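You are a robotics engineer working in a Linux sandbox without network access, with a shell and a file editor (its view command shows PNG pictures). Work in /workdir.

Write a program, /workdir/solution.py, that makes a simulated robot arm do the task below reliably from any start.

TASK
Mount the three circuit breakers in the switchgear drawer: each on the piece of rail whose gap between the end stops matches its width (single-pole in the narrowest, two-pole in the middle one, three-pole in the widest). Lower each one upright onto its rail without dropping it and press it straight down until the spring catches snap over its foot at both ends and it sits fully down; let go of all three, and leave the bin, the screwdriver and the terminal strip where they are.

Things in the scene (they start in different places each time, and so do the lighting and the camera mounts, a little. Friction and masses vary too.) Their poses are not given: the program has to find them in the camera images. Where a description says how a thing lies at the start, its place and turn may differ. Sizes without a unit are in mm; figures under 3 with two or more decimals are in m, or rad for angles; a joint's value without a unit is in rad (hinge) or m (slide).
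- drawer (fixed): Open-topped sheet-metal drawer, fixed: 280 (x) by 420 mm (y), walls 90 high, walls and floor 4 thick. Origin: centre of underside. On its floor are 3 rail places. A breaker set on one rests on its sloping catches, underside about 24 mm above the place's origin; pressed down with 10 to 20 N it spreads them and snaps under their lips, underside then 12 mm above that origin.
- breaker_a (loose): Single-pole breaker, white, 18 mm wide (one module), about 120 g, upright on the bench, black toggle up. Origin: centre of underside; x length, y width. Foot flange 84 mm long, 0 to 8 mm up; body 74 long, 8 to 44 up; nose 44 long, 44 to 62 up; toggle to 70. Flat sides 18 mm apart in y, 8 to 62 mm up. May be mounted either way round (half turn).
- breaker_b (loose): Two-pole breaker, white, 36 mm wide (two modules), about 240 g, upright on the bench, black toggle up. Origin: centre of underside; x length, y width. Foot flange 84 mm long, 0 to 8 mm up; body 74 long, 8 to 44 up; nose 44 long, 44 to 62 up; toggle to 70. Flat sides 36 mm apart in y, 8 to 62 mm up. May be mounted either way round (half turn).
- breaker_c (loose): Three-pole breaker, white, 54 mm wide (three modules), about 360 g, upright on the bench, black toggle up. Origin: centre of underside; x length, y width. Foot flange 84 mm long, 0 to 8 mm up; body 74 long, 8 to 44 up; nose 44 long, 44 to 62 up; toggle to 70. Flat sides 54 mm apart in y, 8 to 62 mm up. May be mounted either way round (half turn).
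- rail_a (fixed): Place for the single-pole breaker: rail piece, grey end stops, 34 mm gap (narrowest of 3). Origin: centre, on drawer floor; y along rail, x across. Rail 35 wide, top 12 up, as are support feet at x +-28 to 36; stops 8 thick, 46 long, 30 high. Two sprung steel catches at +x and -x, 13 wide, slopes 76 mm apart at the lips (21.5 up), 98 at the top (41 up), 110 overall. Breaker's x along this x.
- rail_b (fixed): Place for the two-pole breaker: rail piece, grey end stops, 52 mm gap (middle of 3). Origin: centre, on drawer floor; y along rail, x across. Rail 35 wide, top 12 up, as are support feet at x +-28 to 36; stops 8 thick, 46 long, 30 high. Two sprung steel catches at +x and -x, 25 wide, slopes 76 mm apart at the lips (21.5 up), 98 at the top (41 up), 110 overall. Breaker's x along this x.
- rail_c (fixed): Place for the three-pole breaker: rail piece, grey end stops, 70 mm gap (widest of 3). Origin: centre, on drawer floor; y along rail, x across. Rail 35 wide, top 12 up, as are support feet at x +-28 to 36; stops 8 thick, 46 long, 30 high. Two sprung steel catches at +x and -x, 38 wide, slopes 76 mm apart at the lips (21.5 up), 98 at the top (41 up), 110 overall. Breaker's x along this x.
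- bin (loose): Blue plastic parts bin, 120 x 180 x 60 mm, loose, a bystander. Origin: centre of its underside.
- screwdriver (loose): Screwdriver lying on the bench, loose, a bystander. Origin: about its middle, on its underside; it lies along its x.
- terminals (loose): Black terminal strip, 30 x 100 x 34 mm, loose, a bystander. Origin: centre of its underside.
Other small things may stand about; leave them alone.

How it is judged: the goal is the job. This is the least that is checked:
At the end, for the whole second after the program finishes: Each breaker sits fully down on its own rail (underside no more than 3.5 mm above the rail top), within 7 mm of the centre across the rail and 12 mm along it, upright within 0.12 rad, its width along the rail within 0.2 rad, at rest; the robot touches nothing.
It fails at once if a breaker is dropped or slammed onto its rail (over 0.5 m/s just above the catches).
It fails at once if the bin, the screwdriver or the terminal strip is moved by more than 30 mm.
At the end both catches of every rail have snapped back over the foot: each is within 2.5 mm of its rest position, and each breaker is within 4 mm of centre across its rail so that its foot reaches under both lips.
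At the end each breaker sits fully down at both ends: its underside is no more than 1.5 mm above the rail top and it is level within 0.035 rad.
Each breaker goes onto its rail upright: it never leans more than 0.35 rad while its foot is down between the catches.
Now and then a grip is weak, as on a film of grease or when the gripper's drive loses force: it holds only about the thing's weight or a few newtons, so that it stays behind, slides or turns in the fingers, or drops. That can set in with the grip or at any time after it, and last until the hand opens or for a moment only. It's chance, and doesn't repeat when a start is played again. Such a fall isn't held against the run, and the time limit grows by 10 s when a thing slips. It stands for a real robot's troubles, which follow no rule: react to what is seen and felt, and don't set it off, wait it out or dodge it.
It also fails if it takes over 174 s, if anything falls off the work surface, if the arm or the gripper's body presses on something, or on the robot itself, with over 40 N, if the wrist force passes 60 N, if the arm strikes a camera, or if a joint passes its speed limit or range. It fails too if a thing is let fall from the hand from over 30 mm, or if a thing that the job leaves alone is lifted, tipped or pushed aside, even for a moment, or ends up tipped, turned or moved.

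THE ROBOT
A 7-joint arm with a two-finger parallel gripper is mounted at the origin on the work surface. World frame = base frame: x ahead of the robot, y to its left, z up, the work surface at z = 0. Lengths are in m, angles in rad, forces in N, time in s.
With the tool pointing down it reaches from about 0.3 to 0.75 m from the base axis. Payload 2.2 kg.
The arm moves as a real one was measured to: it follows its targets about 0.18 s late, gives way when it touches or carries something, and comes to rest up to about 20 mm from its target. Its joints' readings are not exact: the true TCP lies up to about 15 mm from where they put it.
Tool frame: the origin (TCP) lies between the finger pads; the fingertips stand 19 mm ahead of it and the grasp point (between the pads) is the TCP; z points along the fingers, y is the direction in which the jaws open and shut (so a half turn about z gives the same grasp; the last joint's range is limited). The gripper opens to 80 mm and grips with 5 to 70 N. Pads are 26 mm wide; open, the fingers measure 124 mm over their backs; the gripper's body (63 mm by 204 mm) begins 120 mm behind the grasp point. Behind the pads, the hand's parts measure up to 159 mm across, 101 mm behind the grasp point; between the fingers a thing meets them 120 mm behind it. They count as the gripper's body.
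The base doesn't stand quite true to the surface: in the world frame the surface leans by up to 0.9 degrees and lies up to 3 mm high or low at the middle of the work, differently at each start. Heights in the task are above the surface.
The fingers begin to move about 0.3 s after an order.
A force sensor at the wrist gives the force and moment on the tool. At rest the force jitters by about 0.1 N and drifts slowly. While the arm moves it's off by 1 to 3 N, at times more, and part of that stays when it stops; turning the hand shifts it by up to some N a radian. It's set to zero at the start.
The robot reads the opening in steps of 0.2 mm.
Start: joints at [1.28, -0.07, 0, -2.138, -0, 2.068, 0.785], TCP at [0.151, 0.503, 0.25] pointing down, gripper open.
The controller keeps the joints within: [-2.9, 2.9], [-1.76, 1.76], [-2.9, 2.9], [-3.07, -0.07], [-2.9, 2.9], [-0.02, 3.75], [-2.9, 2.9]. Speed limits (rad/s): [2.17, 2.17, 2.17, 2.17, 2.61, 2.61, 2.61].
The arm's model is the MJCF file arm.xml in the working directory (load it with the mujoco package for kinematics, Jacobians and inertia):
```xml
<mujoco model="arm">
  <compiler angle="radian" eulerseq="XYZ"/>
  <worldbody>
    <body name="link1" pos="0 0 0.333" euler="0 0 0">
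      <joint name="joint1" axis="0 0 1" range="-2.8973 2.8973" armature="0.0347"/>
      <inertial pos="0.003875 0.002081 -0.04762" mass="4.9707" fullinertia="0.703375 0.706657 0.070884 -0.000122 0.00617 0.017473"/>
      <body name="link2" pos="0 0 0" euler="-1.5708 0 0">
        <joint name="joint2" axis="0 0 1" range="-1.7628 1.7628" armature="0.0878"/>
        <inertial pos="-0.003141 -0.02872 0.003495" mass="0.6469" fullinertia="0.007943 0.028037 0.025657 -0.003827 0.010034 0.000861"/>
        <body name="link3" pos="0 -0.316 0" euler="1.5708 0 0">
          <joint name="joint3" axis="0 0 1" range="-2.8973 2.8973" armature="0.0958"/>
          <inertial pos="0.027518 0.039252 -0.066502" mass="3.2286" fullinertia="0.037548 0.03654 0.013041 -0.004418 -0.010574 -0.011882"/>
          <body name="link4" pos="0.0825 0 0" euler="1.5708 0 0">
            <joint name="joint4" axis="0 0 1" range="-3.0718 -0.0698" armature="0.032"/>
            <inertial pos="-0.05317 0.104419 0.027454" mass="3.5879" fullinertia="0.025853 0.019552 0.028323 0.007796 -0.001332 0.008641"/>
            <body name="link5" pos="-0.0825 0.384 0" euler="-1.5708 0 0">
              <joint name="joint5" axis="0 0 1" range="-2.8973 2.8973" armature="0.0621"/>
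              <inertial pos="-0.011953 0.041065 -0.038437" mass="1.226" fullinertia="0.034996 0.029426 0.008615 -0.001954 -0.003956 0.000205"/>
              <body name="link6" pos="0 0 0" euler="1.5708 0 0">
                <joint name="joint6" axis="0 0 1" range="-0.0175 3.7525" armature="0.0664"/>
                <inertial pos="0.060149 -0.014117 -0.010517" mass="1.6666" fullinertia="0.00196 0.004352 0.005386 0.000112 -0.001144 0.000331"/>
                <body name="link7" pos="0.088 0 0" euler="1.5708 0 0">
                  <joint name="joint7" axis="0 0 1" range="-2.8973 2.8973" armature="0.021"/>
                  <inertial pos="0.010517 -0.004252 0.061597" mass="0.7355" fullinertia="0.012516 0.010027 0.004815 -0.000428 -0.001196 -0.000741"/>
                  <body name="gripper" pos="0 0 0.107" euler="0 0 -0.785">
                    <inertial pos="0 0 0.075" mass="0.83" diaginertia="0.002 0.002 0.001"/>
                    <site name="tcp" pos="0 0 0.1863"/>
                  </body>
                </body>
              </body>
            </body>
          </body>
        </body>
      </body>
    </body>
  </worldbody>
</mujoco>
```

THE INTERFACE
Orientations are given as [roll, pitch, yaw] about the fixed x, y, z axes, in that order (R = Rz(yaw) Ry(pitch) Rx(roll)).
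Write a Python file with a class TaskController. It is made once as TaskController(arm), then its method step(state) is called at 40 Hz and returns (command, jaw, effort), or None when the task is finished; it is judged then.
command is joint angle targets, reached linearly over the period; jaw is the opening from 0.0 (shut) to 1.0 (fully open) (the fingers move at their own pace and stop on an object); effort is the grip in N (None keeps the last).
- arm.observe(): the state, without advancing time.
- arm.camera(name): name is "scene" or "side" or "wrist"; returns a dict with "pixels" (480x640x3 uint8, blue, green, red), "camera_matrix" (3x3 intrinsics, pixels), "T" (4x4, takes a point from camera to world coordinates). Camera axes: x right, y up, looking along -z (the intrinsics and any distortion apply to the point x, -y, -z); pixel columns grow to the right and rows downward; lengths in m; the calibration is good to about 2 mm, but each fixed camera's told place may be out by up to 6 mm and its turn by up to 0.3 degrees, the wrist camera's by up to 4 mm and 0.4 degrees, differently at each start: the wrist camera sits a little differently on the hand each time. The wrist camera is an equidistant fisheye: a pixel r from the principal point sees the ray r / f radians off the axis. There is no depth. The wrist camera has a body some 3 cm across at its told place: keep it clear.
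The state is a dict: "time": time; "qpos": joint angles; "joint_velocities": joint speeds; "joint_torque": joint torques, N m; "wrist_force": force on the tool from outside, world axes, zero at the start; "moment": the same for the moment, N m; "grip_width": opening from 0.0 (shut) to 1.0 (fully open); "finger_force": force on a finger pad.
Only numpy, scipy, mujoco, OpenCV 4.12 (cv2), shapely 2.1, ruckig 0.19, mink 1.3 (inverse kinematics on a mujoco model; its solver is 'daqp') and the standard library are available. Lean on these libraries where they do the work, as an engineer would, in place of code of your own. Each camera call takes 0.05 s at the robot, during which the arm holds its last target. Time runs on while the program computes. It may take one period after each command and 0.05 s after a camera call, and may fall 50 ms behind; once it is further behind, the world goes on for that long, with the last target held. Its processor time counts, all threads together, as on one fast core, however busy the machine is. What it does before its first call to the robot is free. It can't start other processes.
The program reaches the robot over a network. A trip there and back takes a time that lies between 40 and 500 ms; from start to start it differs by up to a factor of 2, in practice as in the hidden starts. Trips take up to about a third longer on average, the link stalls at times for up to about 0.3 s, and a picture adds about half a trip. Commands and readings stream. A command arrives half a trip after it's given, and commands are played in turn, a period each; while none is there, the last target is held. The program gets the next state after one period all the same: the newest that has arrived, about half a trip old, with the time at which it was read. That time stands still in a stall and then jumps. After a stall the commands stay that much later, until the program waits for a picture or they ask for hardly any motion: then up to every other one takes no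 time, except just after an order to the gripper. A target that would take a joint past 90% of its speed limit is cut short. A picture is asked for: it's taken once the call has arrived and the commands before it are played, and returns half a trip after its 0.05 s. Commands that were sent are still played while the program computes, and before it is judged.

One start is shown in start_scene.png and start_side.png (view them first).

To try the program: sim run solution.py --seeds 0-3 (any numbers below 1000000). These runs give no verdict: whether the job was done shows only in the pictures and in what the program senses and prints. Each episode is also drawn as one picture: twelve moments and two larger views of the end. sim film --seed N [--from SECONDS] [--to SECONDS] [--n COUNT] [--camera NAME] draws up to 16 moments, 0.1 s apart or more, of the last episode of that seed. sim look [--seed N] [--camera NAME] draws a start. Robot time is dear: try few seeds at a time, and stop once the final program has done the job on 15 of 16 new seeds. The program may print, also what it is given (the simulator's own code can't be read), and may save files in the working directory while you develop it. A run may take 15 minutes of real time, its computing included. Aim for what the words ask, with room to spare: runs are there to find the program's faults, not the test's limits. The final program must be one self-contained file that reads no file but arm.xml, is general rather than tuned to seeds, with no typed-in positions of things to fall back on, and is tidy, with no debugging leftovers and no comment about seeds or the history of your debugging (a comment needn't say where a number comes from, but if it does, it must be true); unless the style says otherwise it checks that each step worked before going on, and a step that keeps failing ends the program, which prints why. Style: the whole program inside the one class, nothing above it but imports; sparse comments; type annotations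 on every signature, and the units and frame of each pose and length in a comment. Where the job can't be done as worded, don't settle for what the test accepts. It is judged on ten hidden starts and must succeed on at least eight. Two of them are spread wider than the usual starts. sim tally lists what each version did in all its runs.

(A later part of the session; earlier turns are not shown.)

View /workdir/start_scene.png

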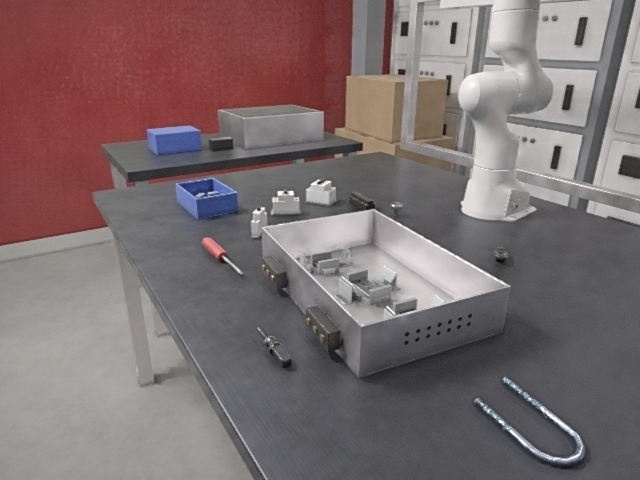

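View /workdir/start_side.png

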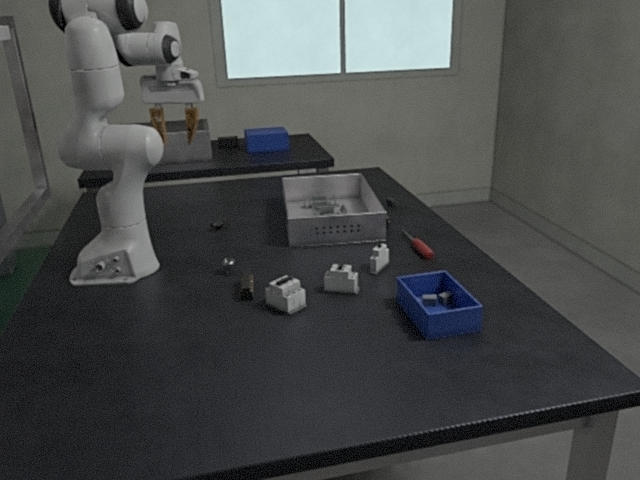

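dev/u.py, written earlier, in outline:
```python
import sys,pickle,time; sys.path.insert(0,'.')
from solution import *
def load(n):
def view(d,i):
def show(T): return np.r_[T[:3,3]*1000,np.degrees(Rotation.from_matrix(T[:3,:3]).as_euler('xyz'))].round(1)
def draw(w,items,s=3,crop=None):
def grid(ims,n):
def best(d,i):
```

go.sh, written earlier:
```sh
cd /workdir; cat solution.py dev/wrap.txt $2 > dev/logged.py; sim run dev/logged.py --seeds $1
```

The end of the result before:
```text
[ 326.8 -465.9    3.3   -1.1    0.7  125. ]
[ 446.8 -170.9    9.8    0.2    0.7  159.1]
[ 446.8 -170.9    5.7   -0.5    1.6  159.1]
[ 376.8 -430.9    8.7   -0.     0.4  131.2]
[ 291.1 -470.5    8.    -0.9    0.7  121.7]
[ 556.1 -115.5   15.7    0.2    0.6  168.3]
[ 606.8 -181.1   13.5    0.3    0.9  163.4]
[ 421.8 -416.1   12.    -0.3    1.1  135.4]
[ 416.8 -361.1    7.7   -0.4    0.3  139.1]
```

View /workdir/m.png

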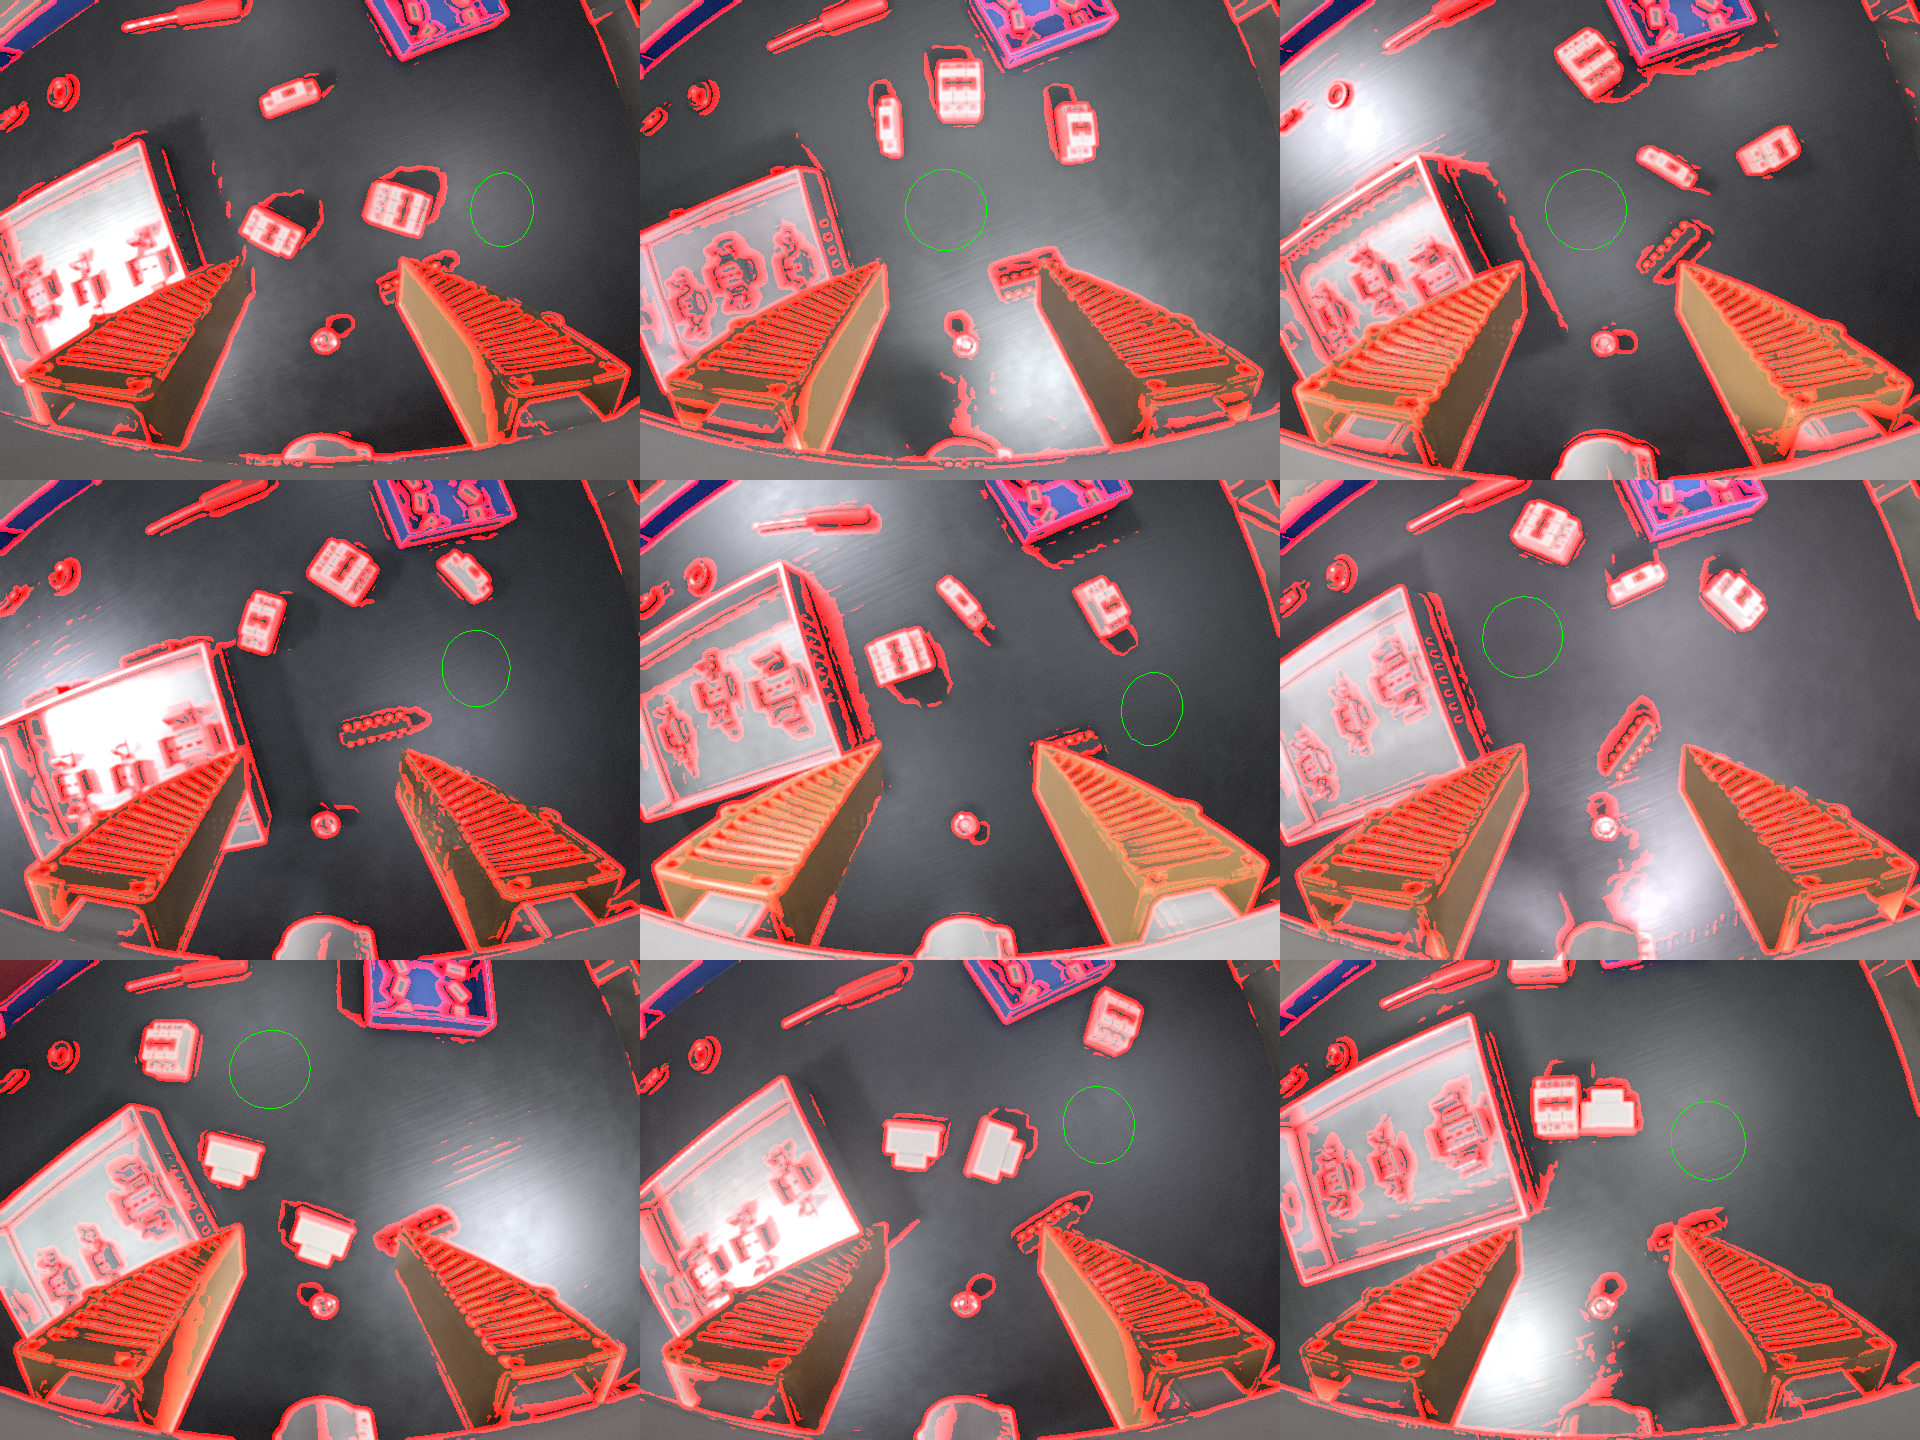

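```bash
cd /workdir; (cat dev/drop.txt; echo "SKIP=(2,); WHEN=(0.6,1.9)") > dev/d1.txt; bash dev/go.sh 8-9 dev/d1.txt
```

```text
seed 8: ran (147.25 s, 13.53 s of it while the program computed)
  peaks (forces smoothed over 0.04 s; joint_speed as a share of its limit): {'wrist_N': 24.53, 'joint_speed': 0.6}
  printed:
      16.9 s  [7] rails matched [0.45 0.47 0.45]
      27.5 s  [12] drop 1 in 0.975
      31.6 s  [13] the two-pole fell from the fingers
      37.3 s  [15] taking the two-pole to a free spot
      71.5 s  [24] the two-pole is seated, [ 0.1 -1.7 -0.2] mm from its place
      79.8 s  [28] drop 0 in 1.775
      83.8 s  [29] the single-pole fell from the fingers
      99.9 s  [34] the single-pole is not where it was expected
     118.0 s  [39] the single-pole is not where it was expected
    Stopped: the single-pole is nowhere to be seen
    saved 16
seed 9: ran (54.57 s, 5.58 s of it while the program computed)
  peaks (forces smoothed over 0.04 s; joint_speed as a share of its limit): {'wrist_N': 3.37, 'joint_speed': 0.42}
  printed:
      17.4 s  [7] rails matched [0.43 0.54 0.52]
      28.1 s  [12] drop 1 in 1.675
      31.8 s  [13] the two-pole fell from the fingers
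      43.1 s  [17] the two-pole is not where it was expected
    Stopped: the point [ 0.68 -0.44  0.15] is out of reach
    saved 15
seed 8 drawn, picture: /workdir/pics/film_17_8.png
seed 9 drawn, picture: /workdir/pics/film_17_9.png
2 run
```

```bash
cd /workdir; python - <<'EOF'
import sys; sys.path.insert(0,'dev')
from u import *
ims=[]
for n,I in ((16,(14,30,31,34)),(15,(14,15,16,17,18))):
  d=load(n)
  for i in I:
    f=sorted([f for f in d['fits'] if f[0]==i],key=lambda f:-f[3]);print(n,i,[(round(x[3],2),show(x[4]).tolist()) for x in f[:2]])
    ims.append(draw(view(d,i),best(d,i),1))
grid(ims,3)
EOF
```

View /workdir/m.png

```text
16 14 [(0.56, [424.5, -228.7, 12.3, -0.8, -0.2, 45.6]), (0.55, [424.5, -228.7, 12.4, -0.8, -0.2, 45.5])]
16 30 [(0.39, [669.2, -360.0, 15.7, 89.9, -0.9, -22.6]), (0.39, [669.4, -360.0, 15.5, 90.0, -0.9, -22.8])]
16 31 [(0.34, [538.6, 90.8, 18.0, 90.8, -0.4, -86.2]), (0.32, [503.7, 92.3, 9.6, -0.8, 0.4, 93.3])]
16 34 [(0.13, [624.7, 26.3, 29.8, 99.8, 1.4, -84.5]), (0.13, [622.5, 31.7, 27.7, 90.9, 0.4, -86.9])]
15 14 [(0.34, [484.9, -19.1, 21.5, 90.9, 1.0, -177.0]), (0.28, [580.0, -448.6, 27.2, 91.1, -0.8, -93.1])]
15 15 [(0.31, [491.3, 301.9, 0.8, -1.0, -1.0, 7.6]), (0.3, [490.0, 308.2, 21.0, 91.0, -0.9, -84.2])]
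15 16 [(0.5, [656.6, -335.6, 21.9, 89.0, -1.0, 7.1]), (0.45, [631.8, -499.5, 24.1, 89.0, 1.0, 97.0])]
15 17 [(0.2, [652.2, -317.3, 38.3, 89.0, -1.0, 6.4]), (0.2, [652.8, -318.1, 40.0, 89.0, -1.6, 6.1])]
15 18 [(0.34, [484.9, -19.2, 21.6, 90.9, 1.0, -177.0]), (0.28, [580.0, -447.3, 28.8, 91.1, -0.8, -92.6])]
```

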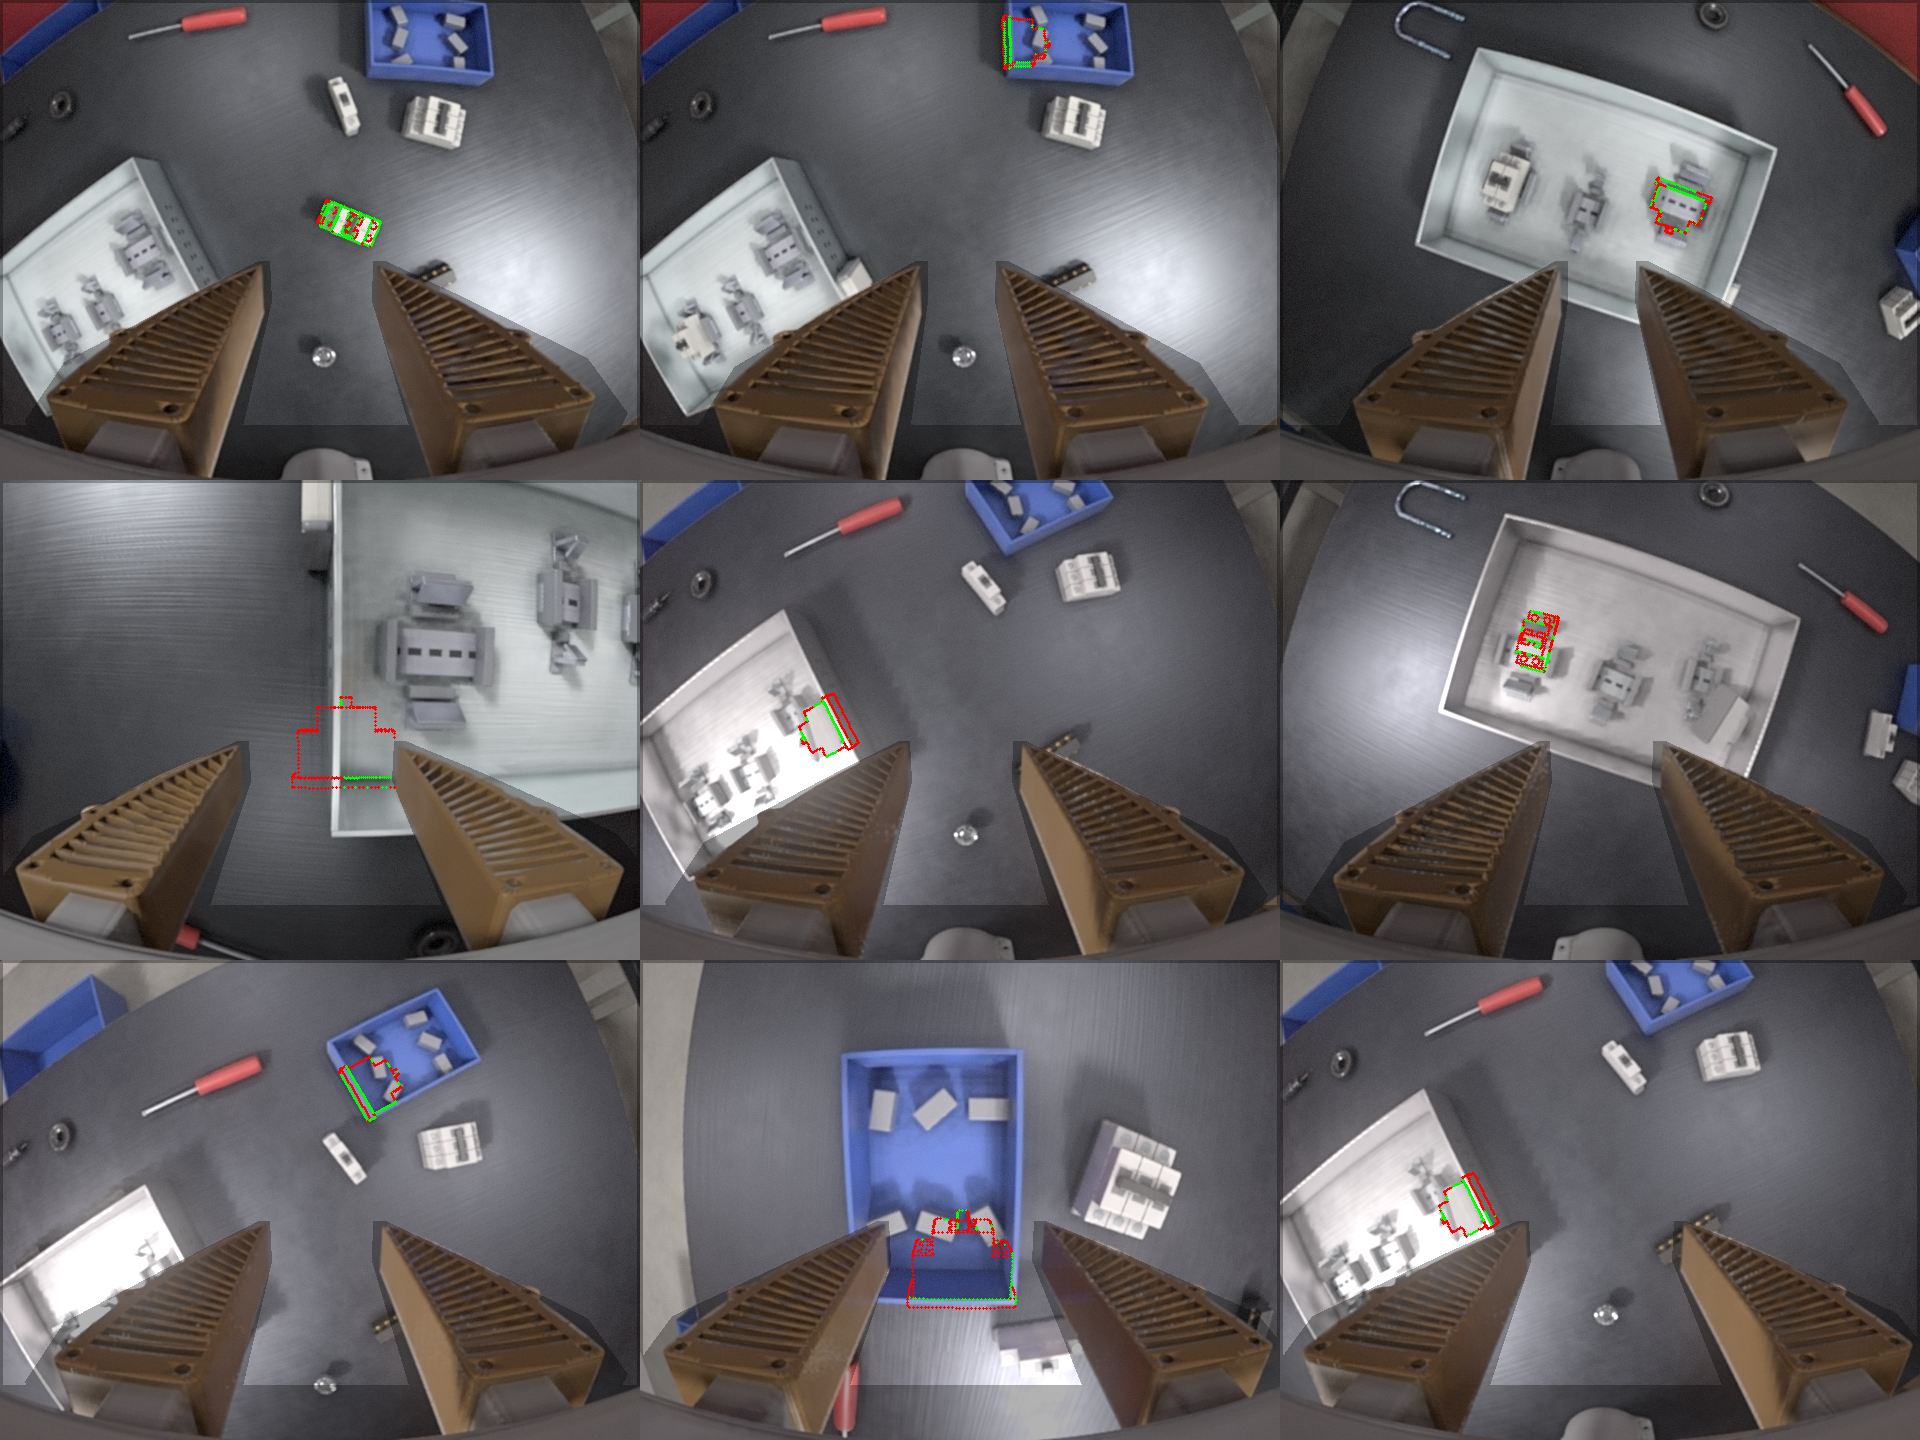

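```bash
cd /workdir; python - <<'EOF'
import sys; sys.path.insert(0,'dev')
from u import *
d=load(15);w=view(d,15);m=c.breaker_models[1]
for z in (0.004,0.02):
  st=c.drawer@c.pose((0,0,z))@c.on_side(1)
  for s,T in c.search(w,[(m,c.level(st,t)) for t in np.arange(48)*np.pi/24],np.array([.48,0]),(.06,.06),.002,1)[:3]:
    r=max((c.fit(w,m,c.leaning(T)@c.pose(rpy=t),c.LOOSE) for t in [np.zeros(3),*(g*.2*a for a in np.eye(3) for g in(-1,1))]),key=lambda f:f[0]);print(round(s,2),show(T),round(r[0],2),show(r[1]))
print(show(c.drawer))
for n in (15,16):
  L=load(n)['log']
  for a,b in zip(L,L[1:]):
    if a[0]['grip_width']>.1>=b[0]['grip_width'] or (a[0]['finger_force']>5>=b[0]['finger_force'] and a[4]>0): print(n,a[0]['time'],show(c.tool_pose(a[0]['qpos'])))
grid([draw(w,[],6,(380,500,170,290)),draw(view(d,14),[],6,(130,250,190,310)),draw(view(load(16),30),[],6,(160,280,220,340))],3)
EOF
```

View /workdir/m.png

```text
0.48 [ 514.   -60.    28.2   90.     0.  -175.5] 0.26 [ 513.9  -61.4   30.1  103.5   -0.4 -176.3]
0.46 [508.  -58.   28.2  90.    0.  177. ] 0.25 [ 512.1  -60.    32.6  103.1   -2.8 -177.9]
0.43 [514.  -60.   28.2  90.    0.  169.5] 0.22 [ 511.9  -57.6   27.3   90.9   -1.  -177. ]
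0.49 [ 512.   -52.    44.2   90.     0.  -175.5] 0.26 [ 512.3  -56.1   41.7  104.2   -0.5 -176.4]
0.47 [506.  -50.   44.2  90.    0.  177. ] 0.25 [ 511.6  -55.9   42.1  104.    -2.1 -177.5]
0.44 [514.  -54.   44.2  90.    0.  169.5] 0.14 [519.1 -51.   45.4  90.9  11.4 170.5]
[507.8 182.2   6.8  -0.9  -1.    4.5]
15 30.4833 [501.9  -6.9 180.8 179.6  -1.3 -23.3]
15 31.1333 [471.3 178.7 181.  179.2  -1.4  -0.2]
16 29.1333 [ 464.  -197.3  180.7  179.2   -0.2   49.8]
16 29.7583 [460.6 -41.2 184.9 178.9  -0.8  36.1]
16 82.2583 [524.1 -65.2 182.4 179.6  -0.9   0.6]
16 82.7083 [482.6  85.6 181.9 179.6  -1.    2.3]
```

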